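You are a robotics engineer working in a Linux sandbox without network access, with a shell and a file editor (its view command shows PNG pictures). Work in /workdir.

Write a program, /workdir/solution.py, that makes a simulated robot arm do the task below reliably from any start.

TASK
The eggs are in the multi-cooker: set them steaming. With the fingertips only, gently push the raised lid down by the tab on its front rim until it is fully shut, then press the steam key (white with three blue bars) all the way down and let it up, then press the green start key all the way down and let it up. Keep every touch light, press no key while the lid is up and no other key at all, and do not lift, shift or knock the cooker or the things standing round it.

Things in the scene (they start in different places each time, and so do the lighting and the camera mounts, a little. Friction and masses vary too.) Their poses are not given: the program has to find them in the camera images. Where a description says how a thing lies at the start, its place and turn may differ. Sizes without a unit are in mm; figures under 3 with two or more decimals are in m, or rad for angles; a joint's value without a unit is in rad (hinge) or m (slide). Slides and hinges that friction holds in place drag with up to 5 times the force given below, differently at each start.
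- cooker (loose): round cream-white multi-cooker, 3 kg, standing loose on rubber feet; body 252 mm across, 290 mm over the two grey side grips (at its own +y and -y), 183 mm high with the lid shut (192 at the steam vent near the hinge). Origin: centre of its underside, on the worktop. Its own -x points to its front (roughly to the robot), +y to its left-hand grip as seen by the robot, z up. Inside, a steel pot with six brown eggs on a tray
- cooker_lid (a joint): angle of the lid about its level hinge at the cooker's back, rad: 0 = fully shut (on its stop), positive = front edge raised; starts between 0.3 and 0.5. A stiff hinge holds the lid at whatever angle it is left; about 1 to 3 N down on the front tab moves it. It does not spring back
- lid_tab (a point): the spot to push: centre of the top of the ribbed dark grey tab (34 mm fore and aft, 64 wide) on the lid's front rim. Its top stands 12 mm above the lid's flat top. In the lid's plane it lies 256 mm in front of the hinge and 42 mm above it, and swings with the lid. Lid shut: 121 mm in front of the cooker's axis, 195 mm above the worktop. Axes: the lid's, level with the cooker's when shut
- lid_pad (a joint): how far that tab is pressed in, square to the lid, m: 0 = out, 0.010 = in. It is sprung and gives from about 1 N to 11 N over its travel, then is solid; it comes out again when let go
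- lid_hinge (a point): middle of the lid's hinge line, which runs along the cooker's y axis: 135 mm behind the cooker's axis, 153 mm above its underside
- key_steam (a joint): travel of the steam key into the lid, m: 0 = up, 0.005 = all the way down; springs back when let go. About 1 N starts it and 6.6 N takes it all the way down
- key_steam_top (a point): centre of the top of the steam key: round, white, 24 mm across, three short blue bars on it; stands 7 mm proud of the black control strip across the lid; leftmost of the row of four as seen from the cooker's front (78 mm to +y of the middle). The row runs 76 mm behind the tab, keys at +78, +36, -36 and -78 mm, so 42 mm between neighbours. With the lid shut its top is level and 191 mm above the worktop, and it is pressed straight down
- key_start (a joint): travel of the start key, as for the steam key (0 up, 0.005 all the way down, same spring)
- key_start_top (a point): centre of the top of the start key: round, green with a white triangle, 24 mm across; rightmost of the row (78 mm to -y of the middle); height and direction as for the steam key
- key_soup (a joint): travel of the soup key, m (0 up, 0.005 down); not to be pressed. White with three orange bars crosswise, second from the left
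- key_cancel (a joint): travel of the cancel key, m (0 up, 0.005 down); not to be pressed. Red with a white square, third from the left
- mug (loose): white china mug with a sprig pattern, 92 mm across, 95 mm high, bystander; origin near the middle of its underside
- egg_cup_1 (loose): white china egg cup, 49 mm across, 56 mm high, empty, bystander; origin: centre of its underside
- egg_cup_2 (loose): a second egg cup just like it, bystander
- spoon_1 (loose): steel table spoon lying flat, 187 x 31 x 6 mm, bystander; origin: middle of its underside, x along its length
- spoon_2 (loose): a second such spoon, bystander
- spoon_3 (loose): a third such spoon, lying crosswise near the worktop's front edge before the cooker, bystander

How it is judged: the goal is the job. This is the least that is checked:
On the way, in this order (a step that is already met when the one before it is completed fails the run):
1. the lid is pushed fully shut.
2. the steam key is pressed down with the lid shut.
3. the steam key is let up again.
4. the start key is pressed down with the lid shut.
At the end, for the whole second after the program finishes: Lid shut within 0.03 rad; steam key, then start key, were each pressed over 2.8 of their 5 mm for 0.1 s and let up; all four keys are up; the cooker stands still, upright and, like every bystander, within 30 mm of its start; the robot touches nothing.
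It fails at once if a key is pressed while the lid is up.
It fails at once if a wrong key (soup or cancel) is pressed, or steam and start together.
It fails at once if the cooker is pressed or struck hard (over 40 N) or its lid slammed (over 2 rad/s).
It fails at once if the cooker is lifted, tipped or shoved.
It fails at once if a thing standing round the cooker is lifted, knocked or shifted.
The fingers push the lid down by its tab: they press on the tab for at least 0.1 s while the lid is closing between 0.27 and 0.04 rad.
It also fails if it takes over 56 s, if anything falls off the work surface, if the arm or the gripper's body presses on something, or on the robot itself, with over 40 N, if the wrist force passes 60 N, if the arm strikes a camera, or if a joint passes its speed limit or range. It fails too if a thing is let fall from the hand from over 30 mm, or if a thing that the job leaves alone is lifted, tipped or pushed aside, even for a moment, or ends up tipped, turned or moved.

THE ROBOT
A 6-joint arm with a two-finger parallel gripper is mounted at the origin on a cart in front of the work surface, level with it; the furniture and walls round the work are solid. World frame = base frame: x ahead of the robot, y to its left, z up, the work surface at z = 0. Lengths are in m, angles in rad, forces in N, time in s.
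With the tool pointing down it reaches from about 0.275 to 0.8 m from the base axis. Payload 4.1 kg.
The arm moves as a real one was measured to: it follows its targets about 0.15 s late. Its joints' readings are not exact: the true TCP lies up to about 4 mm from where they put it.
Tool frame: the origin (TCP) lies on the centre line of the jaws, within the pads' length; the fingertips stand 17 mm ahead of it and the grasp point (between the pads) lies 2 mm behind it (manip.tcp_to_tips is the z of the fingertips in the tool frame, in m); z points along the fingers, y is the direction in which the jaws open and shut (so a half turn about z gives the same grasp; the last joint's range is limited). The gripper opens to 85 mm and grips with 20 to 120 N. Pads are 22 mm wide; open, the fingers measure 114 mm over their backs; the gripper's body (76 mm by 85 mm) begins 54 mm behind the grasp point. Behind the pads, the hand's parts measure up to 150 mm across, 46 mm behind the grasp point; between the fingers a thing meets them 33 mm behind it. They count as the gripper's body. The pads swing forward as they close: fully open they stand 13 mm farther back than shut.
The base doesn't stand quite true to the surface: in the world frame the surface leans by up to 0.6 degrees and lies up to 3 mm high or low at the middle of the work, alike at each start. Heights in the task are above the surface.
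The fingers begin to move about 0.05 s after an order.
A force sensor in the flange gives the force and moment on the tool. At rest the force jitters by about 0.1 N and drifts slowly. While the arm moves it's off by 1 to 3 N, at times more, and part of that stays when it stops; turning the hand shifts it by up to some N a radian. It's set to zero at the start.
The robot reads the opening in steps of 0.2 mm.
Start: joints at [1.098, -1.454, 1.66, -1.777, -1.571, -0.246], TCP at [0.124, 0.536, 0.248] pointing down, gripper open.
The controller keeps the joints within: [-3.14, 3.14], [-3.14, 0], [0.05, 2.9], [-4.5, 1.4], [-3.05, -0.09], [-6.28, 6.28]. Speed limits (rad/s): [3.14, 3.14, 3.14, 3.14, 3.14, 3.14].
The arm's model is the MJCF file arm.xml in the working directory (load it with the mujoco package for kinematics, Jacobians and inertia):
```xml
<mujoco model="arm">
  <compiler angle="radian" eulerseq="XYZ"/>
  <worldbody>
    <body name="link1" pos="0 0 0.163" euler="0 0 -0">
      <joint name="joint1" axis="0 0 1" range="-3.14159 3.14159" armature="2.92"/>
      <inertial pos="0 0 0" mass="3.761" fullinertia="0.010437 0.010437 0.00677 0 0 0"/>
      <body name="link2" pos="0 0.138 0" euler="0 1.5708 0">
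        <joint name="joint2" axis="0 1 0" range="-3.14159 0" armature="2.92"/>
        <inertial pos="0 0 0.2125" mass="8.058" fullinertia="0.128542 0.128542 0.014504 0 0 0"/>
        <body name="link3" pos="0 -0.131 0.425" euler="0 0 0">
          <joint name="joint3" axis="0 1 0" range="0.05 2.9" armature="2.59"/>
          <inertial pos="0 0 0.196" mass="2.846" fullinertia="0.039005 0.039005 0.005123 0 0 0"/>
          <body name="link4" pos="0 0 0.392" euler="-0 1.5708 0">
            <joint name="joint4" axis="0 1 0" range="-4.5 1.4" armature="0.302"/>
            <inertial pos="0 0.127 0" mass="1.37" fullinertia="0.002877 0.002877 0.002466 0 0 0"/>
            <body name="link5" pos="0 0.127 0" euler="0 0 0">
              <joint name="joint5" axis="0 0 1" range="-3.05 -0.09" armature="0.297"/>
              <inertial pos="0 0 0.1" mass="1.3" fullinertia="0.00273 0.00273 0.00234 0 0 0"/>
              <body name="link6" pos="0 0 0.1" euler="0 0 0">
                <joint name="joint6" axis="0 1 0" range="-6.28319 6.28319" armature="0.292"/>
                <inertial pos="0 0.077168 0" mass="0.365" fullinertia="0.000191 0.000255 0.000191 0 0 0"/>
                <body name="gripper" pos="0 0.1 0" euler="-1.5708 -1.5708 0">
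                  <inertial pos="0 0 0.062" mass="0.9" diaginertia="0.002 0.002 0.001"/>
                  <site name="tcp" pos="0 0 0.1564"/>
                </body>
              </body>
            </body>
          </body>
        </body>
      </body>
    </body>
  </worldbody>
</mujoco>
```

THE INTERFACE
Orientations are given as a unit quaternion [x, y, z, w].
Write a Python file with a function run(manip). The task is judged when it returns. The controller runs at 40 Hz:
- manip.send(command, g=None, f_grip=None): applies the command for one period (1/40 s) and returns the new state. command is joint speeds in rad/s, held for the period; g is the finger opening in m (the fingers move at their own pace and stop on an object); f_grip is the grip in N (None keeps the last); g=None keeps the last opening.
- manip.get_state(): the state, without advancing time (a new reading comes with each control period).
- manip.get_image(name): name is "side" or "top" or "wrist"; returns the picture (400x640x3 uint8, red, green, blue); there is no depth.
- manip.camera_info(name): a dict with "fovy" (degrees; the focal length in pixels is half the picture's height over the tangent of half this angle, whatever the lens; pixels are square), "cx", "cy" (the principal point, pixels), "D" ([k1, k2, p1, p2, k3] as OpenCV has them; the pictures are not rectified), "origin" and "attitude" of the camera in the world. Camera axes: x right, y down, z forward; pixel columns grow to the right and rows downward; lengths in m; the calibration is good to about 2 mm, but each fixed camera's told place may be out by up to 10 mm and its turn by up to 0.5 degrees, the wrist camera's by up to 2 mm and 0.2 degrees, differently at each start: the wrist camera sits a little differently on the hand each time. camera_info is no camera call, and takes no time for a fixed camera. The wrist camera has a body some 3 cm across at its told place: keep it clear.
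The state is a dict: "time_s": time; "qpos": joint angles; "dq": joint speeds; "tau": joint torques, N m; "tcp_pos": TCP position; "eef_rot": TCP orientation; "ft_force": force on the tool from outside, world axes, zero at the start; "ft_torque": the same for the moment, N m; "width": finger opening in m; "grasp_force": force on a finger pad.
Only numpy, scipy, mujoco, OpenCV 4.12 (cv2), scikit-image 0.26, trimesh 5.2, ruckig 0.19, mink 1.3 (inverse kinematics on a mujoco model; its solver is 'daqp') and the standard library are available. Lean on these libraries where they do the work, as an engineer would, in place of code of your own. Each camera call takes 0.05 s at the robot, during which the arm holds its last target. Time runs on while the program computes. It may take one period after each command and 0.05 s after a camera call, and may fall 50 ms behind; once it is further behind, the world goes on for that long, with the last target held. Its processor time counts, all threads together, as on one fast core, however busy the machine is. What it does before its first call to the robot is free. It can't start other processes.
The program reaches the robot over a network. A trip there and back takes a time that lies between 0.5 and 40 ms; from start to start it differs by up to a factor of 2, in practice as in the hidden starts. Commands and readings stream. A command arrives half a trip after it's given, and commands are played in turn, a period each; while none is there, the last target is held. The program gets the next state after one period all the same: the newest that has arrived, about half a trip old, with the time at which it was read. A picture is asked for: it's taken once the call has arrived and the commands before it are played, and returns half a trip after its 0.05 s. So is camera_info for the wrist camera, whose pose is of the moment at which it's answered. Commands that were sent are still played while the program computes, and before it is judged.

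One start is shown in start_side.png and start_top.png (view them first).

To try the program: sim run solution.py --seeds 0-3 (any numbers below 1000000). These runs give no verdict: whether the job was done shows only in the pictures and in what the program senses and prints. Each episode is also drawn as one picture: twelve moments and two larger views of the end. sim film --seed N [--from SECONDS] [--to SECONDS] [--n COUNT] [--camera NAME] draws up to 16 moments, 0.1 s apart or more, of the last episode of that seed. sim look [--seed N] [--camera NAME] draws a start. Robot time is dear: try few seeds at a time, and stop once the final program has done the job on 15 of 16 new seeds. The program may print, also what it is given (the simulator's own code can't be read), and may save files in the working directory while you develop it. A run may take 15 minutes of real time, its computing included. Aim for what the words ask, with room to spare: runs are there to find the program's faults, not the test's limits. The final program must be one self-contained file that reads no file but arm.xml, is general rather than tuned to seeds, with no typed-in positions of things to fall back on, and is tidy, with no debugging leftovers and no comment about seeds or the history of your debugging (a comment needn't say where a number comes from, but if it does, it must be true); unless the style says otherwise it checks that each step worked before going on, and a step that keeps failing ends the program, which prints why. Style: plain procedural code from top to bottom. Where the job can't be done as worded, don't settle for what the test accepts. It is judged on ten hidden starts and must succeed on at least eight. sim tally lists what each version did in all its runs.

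View /workdir/start_side.png

View /workdir/start_top.png

```bash
cd /workdir; ls -la; cat arm.xml | head -5; sim --help; nproc
```

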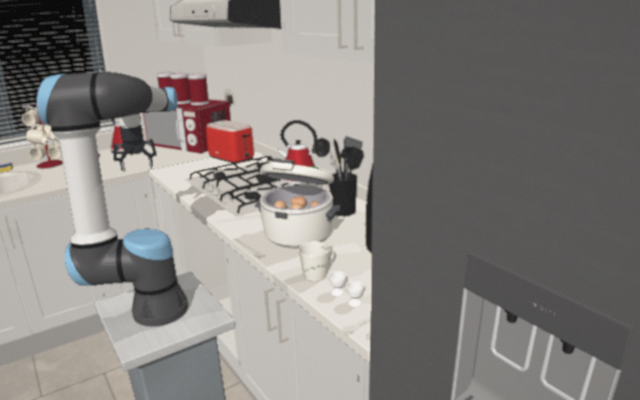

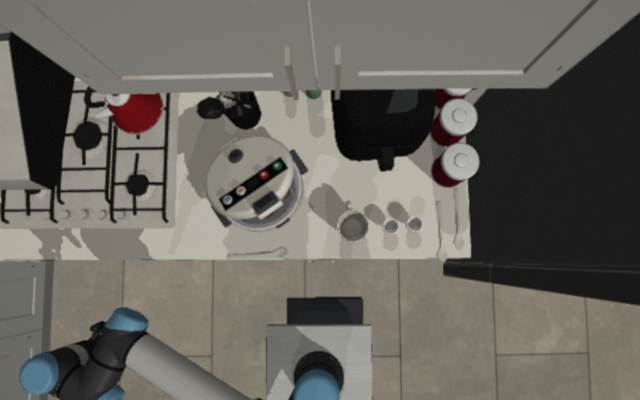

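```text
total 688
drwxr-xr-x  3 agent agent   4096 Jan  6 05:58 .
drwxr-xr-x 23 root  root    4096 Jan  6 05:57 ..
-rw-r--r--  1 agent agent   1908 Jan  1  1970 arm.xml
drwxr-xr-x  2 agent agent   4096 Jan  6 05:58 pics
-rw-r--r--  1 agent agent 339511 Jan  1  1970 start_side.png
-rw-r--r--  1 agent agent 345752 Jan  1  1970 start_top.png
<mujoco model="arm">
  <compiler angle="radian" eulerseq="XYZ"/>
  <worldbody>
    <body name="link1" pos="0 0 0.163" euler="0 0 -0">
      <joint name="joint1" axis="0 0 1" range="-3.14159 3.14159" armature="2.92"/>
usage: sim [-h] {run,look,film,tally} ...

positional arguments:
  {run,look,film,tally}

options:
  -h, --help            show this help message and exit
4
```

```bash
cd /workdir; for c in run look film tally; do sim $c --help; done; ls pics; for s in 1 2 3 4 5 6; do sim look --seed $s --camera top; done; sim look --seed 1 --camera wrist
```

```text
usage: sim run [-h] [--seeds SEEDS] [--film] program

positional arguments:
  program

options:
  -h, --help     show this help message and exit
  --seeds SEEDS
  --film
usage: sim look [-h] [--seed SEED] [--camera CAMERA]

options:
  -h, --help       show this help message and exit
  --seed SEED
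  --camera CAMERA
usage: sim film [-h] [--seed SEED] [--from START] [--to STOP] [--n N]
                [--camera CAMERA]

options:
  -h, --help       show this help message and exit
  --seed SEED
  --from START
  --to STOP
  --n N
  --camera CAMERA
usage: sim tally [-h] [program]

positional arguments:
  program

options:
  -h, --help  show this help message and exit
picture: /workdir/pics/look_1.png
picture: /workdir/pics/look_2.png
picture: /workdir/pics/look_3.png
picture: /workdir/pics/look_4.png
picture: /workdir/pics/look_5.png
picture: /workdir/pics/look_6.png
picture: /workdir/pics/look_7.png
```

```bash
cd /workdir; python -c "
import cv2,numpy as np
ims=[cv2.imread(f'pics/look_{i}.png') for i in range(1,8)]
print([i.shape for i in ims])
cv2.imwrite('m.png',np.vstack([np.hstack(ims[0:2]),np.hstack(ims[2:4]),np.hstack(ims[4:6])]))"
```

View /workdir/m.png

View /workdir/pics/look_7.png

```text
[(400, 640, 3), (400, 640, 3), (400, 640, 3), (400, 640, 3), (400, 640, 3), (400, 640, 3), (400, 640, 3)]
```

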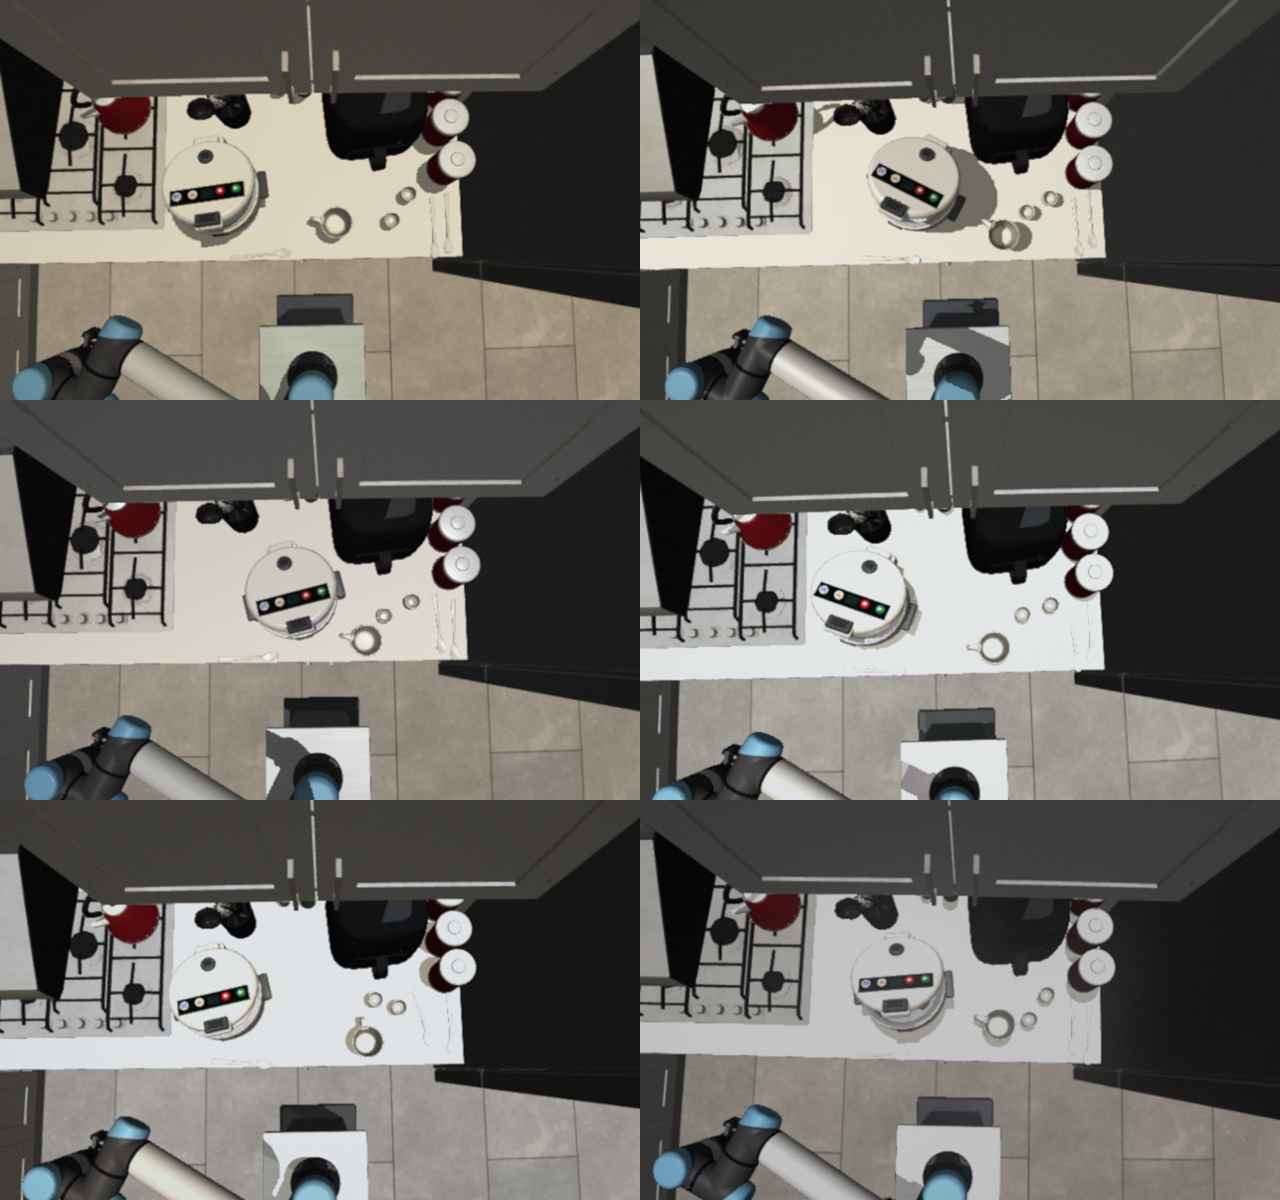

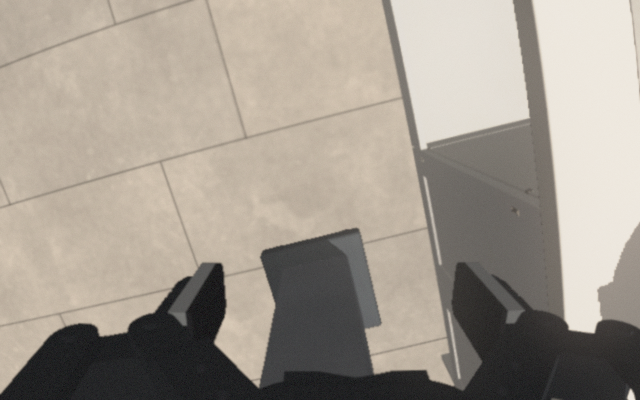

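```bash
cd /workdir; mkdir -p d; cat > probe.py <<'E'
import numpy as np, cv2, pickle, time
def run(manip):
    s=manip.get_state(); print(s); print(manip.tcp_to_tips, [a for a in dir(manip) if a[0]!='_'])
    o={'s':s}
    for n in ('top','side','wrist'):
        o[n]=(manip.get_image(n),manip.camera_info(n)); print(n,o[n][1])
    for i in range(50): s=manip.send(np.zeros(6),g=0.0)
    print(s)
    o['closed']=manip.get_image('wrist')
    pickle.dump(o,open('d/probe_%d.pkl'%int(time.time()*1000),'wb'))
E
sim run probe.py --seeds 0; ls d
```

```text
seed 0: ran (2.95 s)
  peaks (forces smoothed over 0.04 s; joint_speed as a share of its limit): {'wrist_N': 0.07, 'joint_speed': 0.0}
  printed:
    {'time_s': 0.0, 'qpos': array([ 1.097892, -1.4535  ,  1.660008, -1.777296, -1.5708  , -0.246108]), 'dq': array([ 0.00182123, -0.00100563, -0.00345074, -0.00153893, -0.00292566,
           -0.00020648]), 'tau': array([-1.73615024e-01, -2.79156515e+01, -2.26888629e+01, -2.54568384e+00,
           -4.70266521e-03,  6.84320515e-03]), 'tcp_pos': array([0.12365976, 0.53589706, 0.24830186]), 'eef_rot': array([ 7.82578127e-01,  6.22552387e-01, -3.03272196e-06,  3.39257789e-06]), 'ft_force': array([0., 0., 0.]), 'ft_torque': array([-2.83423899e-05, -3.98786480e-04,  2.41230089e-04]), 'grasp_force': 0.0, 'width': 0.085462}
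    0.017 ['PlanningError', 'camera_info', 'get_image', 'get_state', 'send', 'tcp_to_tips']
    top {'fovy': 44.90501840050173, 'cx': 323.99704519652187, 'cy': 197.3120016728336, 'D': array([-0.05536262,  0.        ,  0.        ,  0.        ,  0.        ]), 'origin': array([ 0.38675404, -0.01947383,  1.49847473]), 'attitude': array([-0.70567953,  0.70578823, -0.04427293,  0.04380957])}
    side {'fovy': 44.90051652889127, 'cx': 325.93423706928644, 'cy': 196.12917074340086, 'D': array([-0.10479259,  0.        ,  0.        ,  0.        ,  0.        ]), 'origin': array([-0.26660373, -1.18199977,  0.75942825]), 'attitude': array([ 0.78777118, -0.26312319,  0.15903787, -0.53375061])}
    wrist {'fovy': 54.911673568596456, 'cx': 317.20456808814185, 'cy': 202.56263752615013, 'D': array([-0.09038017,  0.        ,  0.        ,  0.        ,  0.        ]), 'origin': array([0.12942326, 0.6015408 , 0.37229378]), 'attitude': array([ 0.98497487, -0.11214968, -0.01500085,  0.13046815])}
    {'time_s': 1.5417, 'qpos': array([ 1.097904, -1.453488,  1.660008, -1.777296, -1.570788, -0.246096]), 'dq': array([-0.00110222,  0.00203376, -0.00048897,  0.00401761, -0.00097504,
            0.0016837 ]), 'tau': array([-1.86140618e-01, -2.79685135e+01, -2.26879933e+01, -2.53893555e+00,
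            1.48933232e-02, -2.29243356e-02]), 'tcp_pos': array([0.12365105, 0.53590086, 0.24829546]), 'eef_rot': array([ 7.82578127e-01,  6.22552387e-01, -1.09755401e-05,  4.07485698e-07]), 'ft_force': array([ 0.30464648, -0.17352527, -0.10656838]), 'ft_torque': array([-7.15414515e-03,  6.32409149e-05, -4.41639737e-03]), 'grasp_force': 0.0, 'width': 0.0}
seed 0 drawn, picture: /workdir/pics/film_1_0.png
1 run
probe_1799215258316.pkl
```

```bash
cd /workdir; python -c "
import pickle,glob,cv2,numpy as np
from scipy.spatial.transform import Rotation as R
np.set_printoptions(precision=4,suppress=True)
o=pickle.load(open(glob.glob('d/probe*')[0],'rb'))
s=o['s'];Rt=R.from_quat(s['eef_rot']).as_matrix();c=o['wrist'][1]
print(Rt);print(Rt.T@(c['origin']-s['tcp_pos']));print(Rt.T@R.from_quat(c['attitude']).as_matrix())
t=o['top'][0][110:260,180:340]
sd=o['side'][0][130:280,220:380]
a=np.hstack([cv2.resize(x,None,fx=4,fy=4,interpolation=cv2.INTER_CUBIC) for x in (t,sd)])
b=np.hstack([o['closed'],o['side'][0]])
cv2.imwrite('m.png',np.vstack([a,b])[...,::-1])
def ray(n,u,v):
    c=o[n][1];f=200/np.tan(np.radians(c['fovy'])/2);K=np.array([[f,0,c['cx']],[0,f,c['cy']],[0,0,1]])
    p=cv2.undistortPoints(np.array([[[u,v]]],float),K,c['D'])[0,0];return c['origin'],R.from_quat(c['attitude']).apply([*p,1])
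def tri(a,b):
    A=np.c_[a[1],-b[1]];t=np.linalg.lstsq(A,b[0]-a[0],rcond=None)[0];return a[0]+t[0]*a[1],b[0]+t[1]*b[1]
def onz(r,z): return r[0]+r[1]*(z-r[0][2])/r[1][2]
for uv in [(300,259),(255,185),(300,90),(60,182),(72,78),(450,262)]:
    print(uv,[onz(ray('top',*uv),z) for z in (0,.25,.5,.7)])
print(tri(ray('top',290,98),ray('side',340,48)),tri(ray('top',338,98),ray('side',356,48)))
print(tri(ray('top',60,182),ray('side',230,25)),tri(ray('top',72,78),ray('side',280,27)))
"
```

View /workdir/m.png

```text
[[ 0.2249  0.9744 -0.    ]
 [ 0.9744 -0.2249 -0.    ]
 [-0.      0.     -1.    ]]
[ 0.0653 -0.0091 -0.124 ]
[[ 0.     -0.9655 -0.2604]
 [ 1.      0.0001 -0.0003]
 [ 0.0003 -0.2604  0.9655]]
(300, 259) [array([0.3834, 0.0533, 0.    ]), array([0.3839, 0.0412, 0.25  ]), array([0.3845, 0.029 , 0.5   ]), array([0.385 , 0.0193, 0.7   ])]
(255, 185) [array([0.6134, 0.1957, 0.    ]), array([0.5756, 0.1598, 0.25  ]), array([0.5378, 0.1239, 0.5   ]), array([0.5075, 0.0952, 0.7   ])]
(300, 90) [array([0.9227, 0.0567, 0.    ]), array([0.8332, 0.044 , 0.25  ]), array([0.7438, 0.0313, 0.5   ]), array([0.6723, 0.0211, 0.7   ])]
(60, 182) [array([0.6238, 0.8207, 0.    ]), array([0.5842, 0.6805, 0.25  ]), array([0.5447, 0.5404, 0.5   ]), array([0.5131, 0.4282, 0.7   ])]
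(72, 78) [array([0.9694, 0.8069, 0.    ]), array([0.8722, 0.669 , 0.25  ]), array([0.775 , 0.5311, 0.5   ]), array([0.6972, 0.4208, 0.7   ])]
(450, 262) [array([ 0.3734, -0.409 ,  0.    ]), array([ 0.3756, -0.344 ,  0.25  ]), array([ 0.3779, -0.279 ,  0.5   ]), array([ 0.3796, -0.2271,  0.7   ])]
(array([0.6845, 0.0437, 0.6223]), array([0.6718, 0.0529, 0.6186])) (array([ 0.6818, -0.0461,  0.63  ]), array([ 0.6655, -0.0336,  0.624 ]))
(array([0.5147, 0.4342, 0.6893]), array([0.4905, 0.4456, 0.6919])) (array([0.7075, 0.4354, 0.6735]), array([0.6917, 0.4447, 0.6725]))
```

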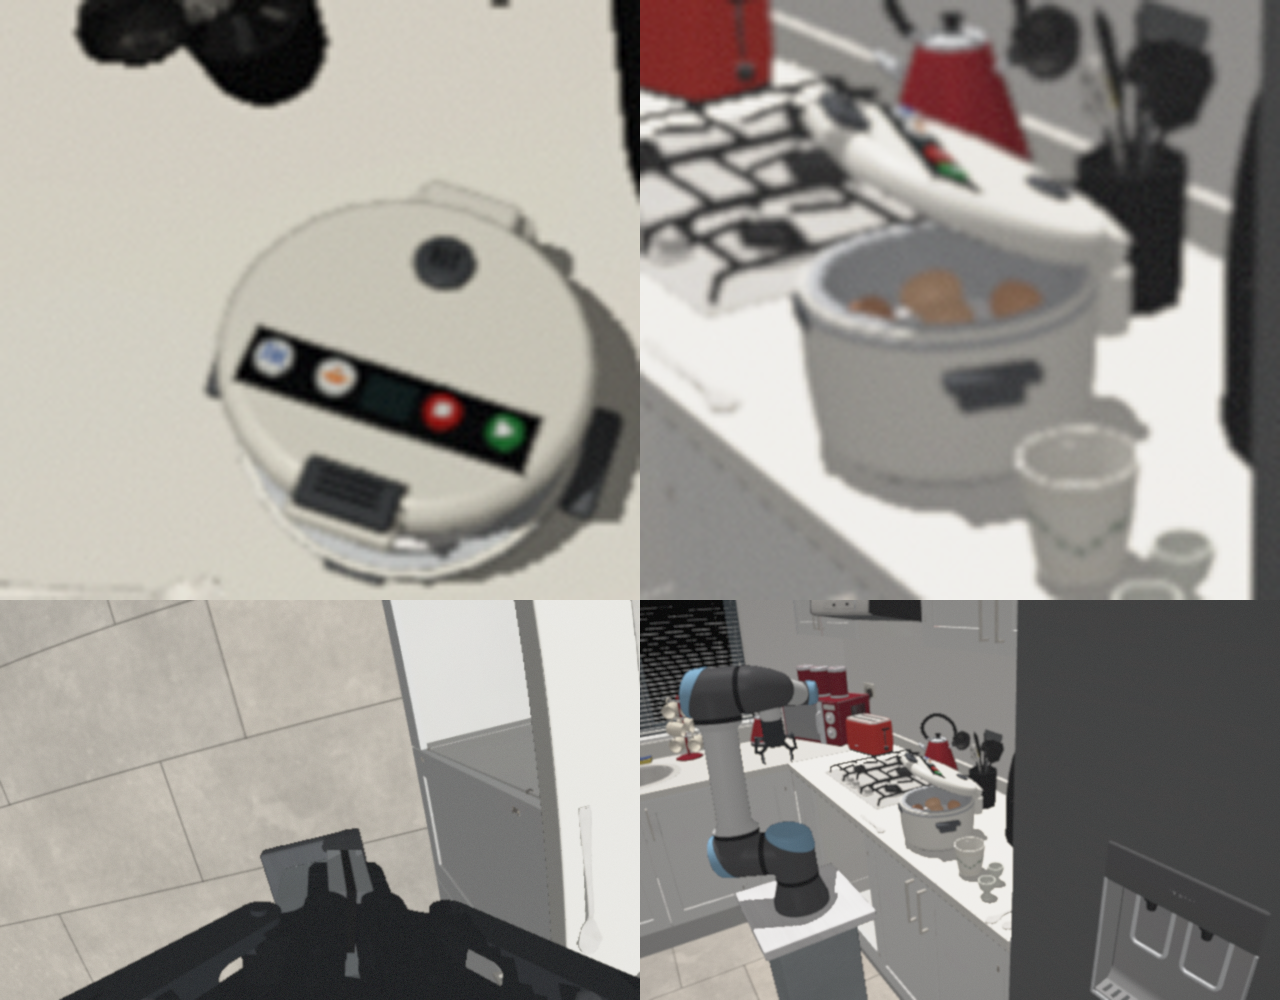

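```bash
cd /workdir; mkdir -p tops; for s in $(seq 10 49); do p=$(sim look --seed $s --camera top | awk '{print $2}'); mv $p tops/$s.png; done; python -c "
import cv2,numpy as np
ims=[cv2.imread(f'tops/{i}.png')[120:260,140:380] for i in range(10,50)]
cv2.imwrite('m.png',np.vstack([np.hstack(ims[i:i+5]) for i in range(0,40,5)]))"
```

View /workdir/m.png

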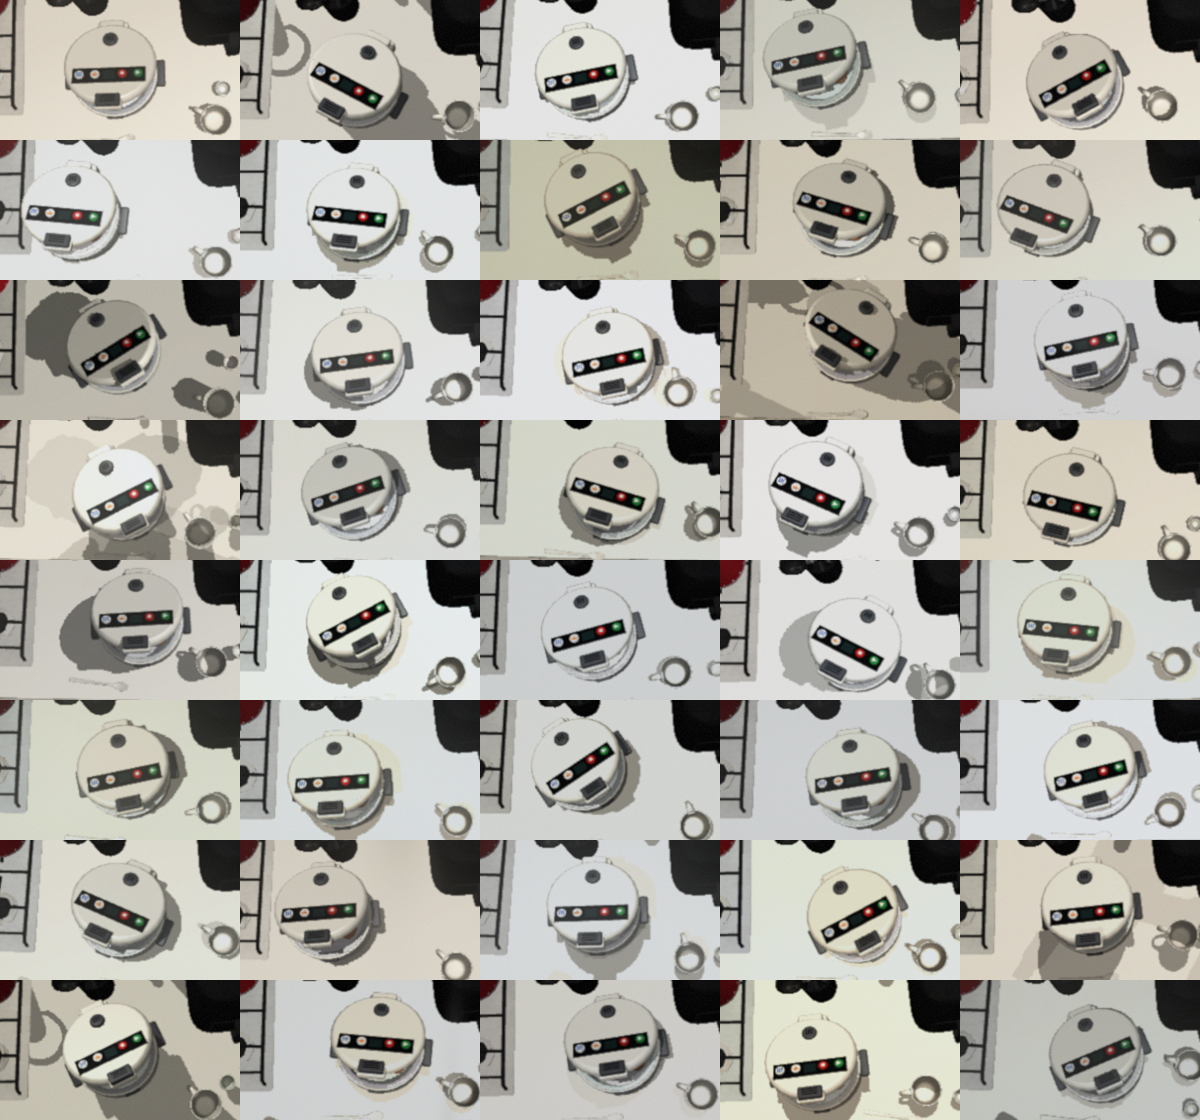

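```bash
cd /workdir; cat > base.py <<'E'
"""Shut the multi-cooker's lid by its tab, then press the steam key and the start key."""
import cv2
import mink
import mujoco
import numpy as np
from ruckig import InputParameter, Ruckig, Trajectory
from scipy.optimize import least_squares
from scipy.spatial.transform import Rotation

DT = 1 / 40
UP = np.array([0.0, 0.0, 1.0])

# The cooker, in m. Points on the lid are (back, left, up) from the middle of the hinge.
HINGE_HEIGHT = 0.153
TAB = np.array([-0.256, 0.0, 0.042])
KEYS = np.array([[-0.180, y, 0.038] for y in (0.078, 0.036, -0.036, -0.078)])
STEAM, SOUP, CANCEL, START = range(4)
KEY_RADIUS = 0.012
LID_START_RANGE = (0.3, 0.5)

HOVER_HEIGHT = 0.375

MODEL = mujoco.MjModel.from_xml_path("arm.xml")


class StepFailed(Exception):
    """A step did not work; the message says why."""


# ---------------------------------------------------------------- geometry

def lid_point(cooker, angle, point):
    """World place of a point on the lid. `cooker` is the hinge's x, y and the cooker's yaw."""
    x, y, yaw = cooker
    return np.array([x, y, HINGE_HEIGHT]) + Rotation.from_euler("ZY", [yaw, angle]).apply(point)


def camera_matrix(camera):
    focal = 200 / np.tan(np.radians(camera["fovy"]) / 2)
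    return np.array([[focal, 0, camera["cx"]], [0, focal, camera["cy"]], [0, 0, 1]])


def project(camera, points):
    """Pixels at which world points are seen."""
    local = Rotation.from_quat(camera["attitude"]).inv().apply(points - camera["origin"])
    pixels, _ = cv2.projectPoints(local, np.zeros(3), np.zeros(3), camera_matrix(camera), camera["D"])
    return pixels.reshape(-1, 2)


def back_project(camera, pixels, height):
    """World points at the given height that are seen at the pixels."""
    flat = cv2.undistortPoints(np.reshape(pixels, (-1, 1, 2)), camera_matrix(camera), camera["D"])
    rays = Rotation.from_quat(camera["attitude"]).apply(np.insert(flat[:, 0], 2, 1.0, axis=1))
    return camera["origin"] + rays * (height - camera["origin"][2]) / rays[:, 2:]


# ------------------------------------------------------------------ vision

def blobs(mask, radius):
    """Centres of the patches in the mask that, with holes filled, are about a disc of this radius."""
    contours, _ = cv2.findContours(mask.astype(np.uint8), cv2.RETR_EXTERNAL, cv2.CHAIN_APPROX_SIMPLE)
    centres = []
    for contour in contours:
        moments = cv2.moments(cv2.convexHull(contour))
        if 0.25 < moments["m00"] / (np.pi * radius ** 2) < 2.0:
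            centres.append(np.array([moments["m10"], moments["m01"]]) / moments["m00"])
    return centres


def find_key_row(image, camera, height):
    """Rough pixels of the four keys, or None: a red and a green disc in line with two white ones on black."""
    radius = camera_matrix(camera)[0, 0] * KEY_RADIUS / (camera["origin"][2] - height)
    red, green, blue = cv2.split(cv2.GaussianBlur(image, (3, 3), 0).astype(np.int16))
    brightness = cv2.blur(cv2.cvtColor(image, cv2.COLOR_RGB2GRAY), (int(radius) | 1,) * 2)
    reds = blobs(red - np.maximum(green, blue) > 10 + red // 4, radius)
    greens = blobs(green - np.maximum(red, blue) > 8 + green // 8, radius)
    pitch = KEYS[CANCEL, 1] - KEYS[START, 1]
    steps = (np.append(KEYS[:, 1], 0.0) - KEYS[START, 1]) / pitch
    best, best_contrast = None, 2.0
    for red_pixel in reds:
        for green_pixel in greens:
            cancel, start = back_project(camera, [red_pixel, green_pixel], height)
            if not 0.75 < np.linalg.norm(cancel - start) / pitch < 1.3:
                continue
            pixels = project(camera, start + np.outer(steps, cancel - start))
            columns, rows = np.round(pixels).astype(int).T
            if not ((0 <= columns) & (columns < 640) & (0 <= rows) & (rows < 400)).all():
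                continue
            levels = brightness[rows, columns]
            contrast = min(levels[STEAM], levels[SOUP]) / (levels[-1] + 1.0)
            if contrast > best_contrast:
                best, best_contrast = pixels[:4], contrast
    return best


def fit_cooker(camera, pixels, angle, free_angle):
    """Cooker pose, lid angle and worst pixel error that explain the four key pixels."""
    keys = back_project(camera, pixels, lid_point((0, 0, 0), angle, KEYS[0])[2])
    left = keys[STEAM] - keys[START]
    yaw = np.arctan2(-left[0], left[1])
    x, y, _ = keys.mean(axis=0) - lid_point((0, 0, yaw), angle, KEYS).mean(axis=0)
    if not free_angle:
        return np.array([x, y, yaw]), angle, 0.0
    fit = least_squares(lambda p: (project(camera, lid_point(p[:3], p[3], KEYS)) - pixels).ravel(),
                        [x, y, yaw, angle], method="lm")
    return fit.x[:3], fit.x[3], np.abs(fit.fun).max()


# ------------------------------------------------------------------ motion

def hand_rotation(yaw):
    """Fingers straight down, with the wrist camera on the side of the hinge."""
    return Rotation.from_euler("ZX", [yaw, np.pi]).as_matrix()


def solve_joints(manip, tip, yaw, guess):
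    """Joint angles near `guess` that put the fingertips at `tip`."""
    configuration = mink.Configuration(MODEL, guess)
    task = mink.FrameTask("tcp", "site", position_cost=1.0, orientation_cost=1.0)
    task.set_target(mink.SE3.from_rotation_and_translation(
        mink.SO3.from_matrix(hand_rotation(yaw)), tip + manip.tcp_to_tips * UP))
    for _ in range(50):
        step = mink.solve_ik(configuration, [task], 1.0, "daqp", damping=1e-6)
        configuration.integrate_inplace(step, min(1.0, 0.3 / (np.abs(step).max() + 1e-9)))
        if np.linalg.norm(task.compute_error(configuration)) < 2e-5:
            return configuration.q
    raise StepFailed(f"the arm cannot reach {np.round(tip, 3)}")


def profile(length, speed, acceleration):
    """Shares of the way, one per period, of a smooth move from rest to rest."""
    request, trajectory = InputParameter(1), Trajectory(1)
    request.target_position = [max(length, 1e-6)]
    request.max_velocity, request.max_acceleration = [speed], [acceleration]
    request.max_jerk = [5 * acceleration]
    Ruckig(1).calculate(request, trajectory)
    times = np.arange(DT, trajectory.duration + DT, DT)
    return [trajectory.at_time(t)[0][0] / request.target_position[0] for t in times]


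def send_joints(manip, target, joints):
    """Take the joint target to `joints` within one period."""
    state = manip.send((joints - target["joints"]) / DT, g=0.0)
    target["joints"] = joints
    return state


def hold(manip, seconds):
    return [manip.send(np.zeros(6), g=0.0) for _ in range(round(seconds / DT))]


def swing_to(manip, target, tip, yaw):
    start = target["joints"]
    goal = solve_joints(manip, tip, yaw, start)
    for share in profile(np.abs(goal - start).max(), 0.8, 1.2):
        send_joints(manip, target, start + share * (goal - start))
    target["tip"], target["yaw"] = tip, yaw
E
cat > t_top.py <<'E'
from base import *
import pickle,glob,time
cam=pickle.load(open(glob.glob('d/probe*')[0],'rb'))['top'][1]
for i in range(10,50):
    im=cv2.imread(f'tops/{i}.png')[...,::-1].copy(); t=time.process_time()
    px=find_key_row(im,cam,0.258)
    if px is None: print(i,None); continue
    c,a,_=fit_cooker(cam,px,.4,False); print(i,c.round(3),lid_point(c,.4,TAB).round(3),round(time.process_time()-t,3))
E
python t_top.py
```

```text
10 [0.703 0.184 0.049] [0.483 0.174 0.291] 0.02
11 [ 0.658  0.111 -0.482] [0.464 0.213 0.291] 0.011
12 [0.692 0.228 0.204] [0.477 0.184 0.291] 0.015
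13 [0.739 0.264 0.218] [0.524 0.216 0.291] 0.014
14 [0.662 0.234 0.501] [0.47  0.128 0.291] 0.012
15 [ 0.702  0.279 -0.096] [0.484 0.3   0.291] 0.012
16 [ 0.698  0.158 -0.109] [0.48  0.182 0.291] 0.01
17 [0.714 0.234 0.483] [0.52  0.132 0.291] 0.012
18 [ 0.715  0.119 -0.296] [0.505 0.182 0.291] 0.011
19 [ 0.696  0.206 -0.363] [0.491 0.284 0.291] 0.012
20 [0.691 0.24  0.565] [0.505 0.122 0.291] 0.013
21 [0.686 0.177 0.14 ] [0.469 0.146 0.291] 0.015
22 [0.68  0.157 0.214] [0.466 0.11  0.291] 0.011
23 [ 0.729  0.057 -0.555] [0.542 0.173 0.291] 0.011
24 [0.724 0.179 0.224] [0.51  0.13  0.291] 0.009
25 [0.671 0.21  0.474] [0.475 0.11  0.291] 0.01
26 [0.697 0.23  0.333] [0.49  0.158 0.291] 0.01
27 [ 0.699  0.084 -0.282] [0.489 0.145 0.291] 0.013
28 [ 0.695  0.168 -0.419] [0.494 0.257 0.291] 0.013
29 [ 0.67   0.152 -0.23 ] [0.456 0.202 0.291] 0.013
30 [0.746 0.115 0.058] [0.526 0.102 0.291] 0.014
31 [0.717 0.235 0.495] [0.523 0.131 0.291] 0.014
32 [0.695 0.22  0.276] [0.484 0.16  0.291] 0.015
33 [ 0.653  0.058 -0.463] [0.456 0.156 0.291] 0.013
34 [ 0.715  0.181 -0.108] [0.497 0.205 0.291] 0.012
35 [0.692 0.168 0.211] [0.478 0.123 0.291] 0.013
36 [0.681 0.232 0.081] [0.462 0.214 0.291] 0.016
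37 [0.695 0.285 0.597] [0.513 0.161 0.291] 0.012
38 [0.689 0.138 0.154] [0.472 0.104 0.291] 0.012
39 [0.695 0.16  0.27 ] [0.484 0.102 0.291] 0.01
40 [ 0.702  0.109 -0.406] [0.5   0.196 0.291] 0.014
41 [0.71  0.265 0.069] [0.491 0.249 0.291] 0.013
42 [0.709 0.173 0.016] [0.49  0.17  0.291] 0.008
43 [0.673 0.177 0.494] [0.48  0.072 0.291] 0.01
44 [0.705 0.146 0.108] [0.487 0.122 0.291] 0.013
45 [0.694 0.238 0.453] [0.497 0.142 0.291] 0.013
46 [ 0.733  0.095 -0.078] [0.514 0.112 0.291] 0.01
47 [0.726 0.148 0.178] [0.51  0.109 0.291] 0.011
48 [0.667 0.245 0.134] [0.45  0.216 0.291] 0.012
49 [0.687 0.159 0.389] [0.484 0.076 0.291] 0.011
```

```bash
cd /workdir; cat base.py > probe.py; cat >> probe.py <<'E'

import pickle,time
def run(manip):
    s=manip.get_state()
    target={"joints":s["qpos"].copy()}
    cam=manip.camera_info("top"); px=find_key_row(manip.get_image("top"),cam,0.258)
    c,a,_=fit_cooker(cam,px,.4,False); print(c)
    Rm=Rotation.from_quat(s["eef_rot"]).as_matrix()
    swing_to(manip,target,np.array([*s["tcp_pos"][:2],HOVER_HEIGHT]),np.arctan2(Rm[1,0],Rm[0,0]))
    out=[]
    for back in (0.0,0.025):
        tip=lid_point(c,.4,TAB+[back,0,0]); tip[2]=HOVER_HEIGHT
        swing_to(manip,target,tip,c[2]); s=hold(manip,.5)[-1]
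        print(s['time_s'],s['qpos']-target['joints'],s['tcp_pos']-tip,s['ft_force'])
        out.append((manip.get_image('wrist'),manip.camera_info('wrist'),s))
    pickle.dump(out,open('d/w_%d.pkl'%int(time.time()*1000),'wb'))
E
sim run probe.py --seeds 20,25 || sim run probe.py --seeds 20-21; python -c "
import pickle,glob,cv2,numpy as np
cv2.imwrite('m.png',np.vstack([np.hstack([x[0] for x in pickle.load(open(f,'rb'))]) for f in sorted(glob.glob('d/w_*'))])[...,::-1])"
```

View /workdir/m.png

```text
seed 20: ran (7.03 s)
  peaks (forces smoothed over 0.04 s; joint_speed as a share of its limit): {'wrist_N': 0.81, 'joint_speed': 0.25}
  printed:
    [0.67749245 0.20384701 0.55323794]
    4.2917 [ 7.01315149e-07 -8.39480909e-08  3.62631280e-07  1.31815394e-05
      5.39560703e-06 -1.02929589e-06] [-3.60930597e-06  2.52578751e-06  1.70006739e-02] [ 5.728275   -0.39746063  0.25286528]
    5.5917 [-1.47310551e-05 -1.59617728e-05  1.26195488e-05  4.88769958e-06
      5.33600738e-06 -1.64626613e-05] [-6.79108737e-06 -5.26470434e-06  1.70035022e-02] [ 5.78788276 -1.33899549  0.650465  ]
seed 25: ran (7.06 s)
  peaks (forces smoothed over 0.04 s; joint_speed as a share of its limit): {'wrist_N': 0.78, 'joint_speed': 0.25}
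  printed:
    [0.63557083 0.18694337 0.49668124]
    4.3167 [ 2.38902377e-06  8.89610054e-06  8.24113858e-06 -3.58241484e-06
     -6.67392129e-06 -4.77644564e-08] [ 7.73818252e-07 -3.08316562e-07  1.69944655e-02] [-1.0731163   1.64161069  0.77634935]
    5.6167 [-1.72323075e-05 -1.57804902e-05  1.79460226e-05 -5.18699101e-07
     -6.73350374e-06 -7.67071245e-06] [-6.59542705e-06 -8.55420134e-06  1.70004023e-02] [-1.13136323  1.26797246  0.3363839 ]
seed 20 drawn, picture: /workdir/pics/film_3_20.png
seed 25 drawn, picture: /workdir/pics/film_3_25.png
2 run
```

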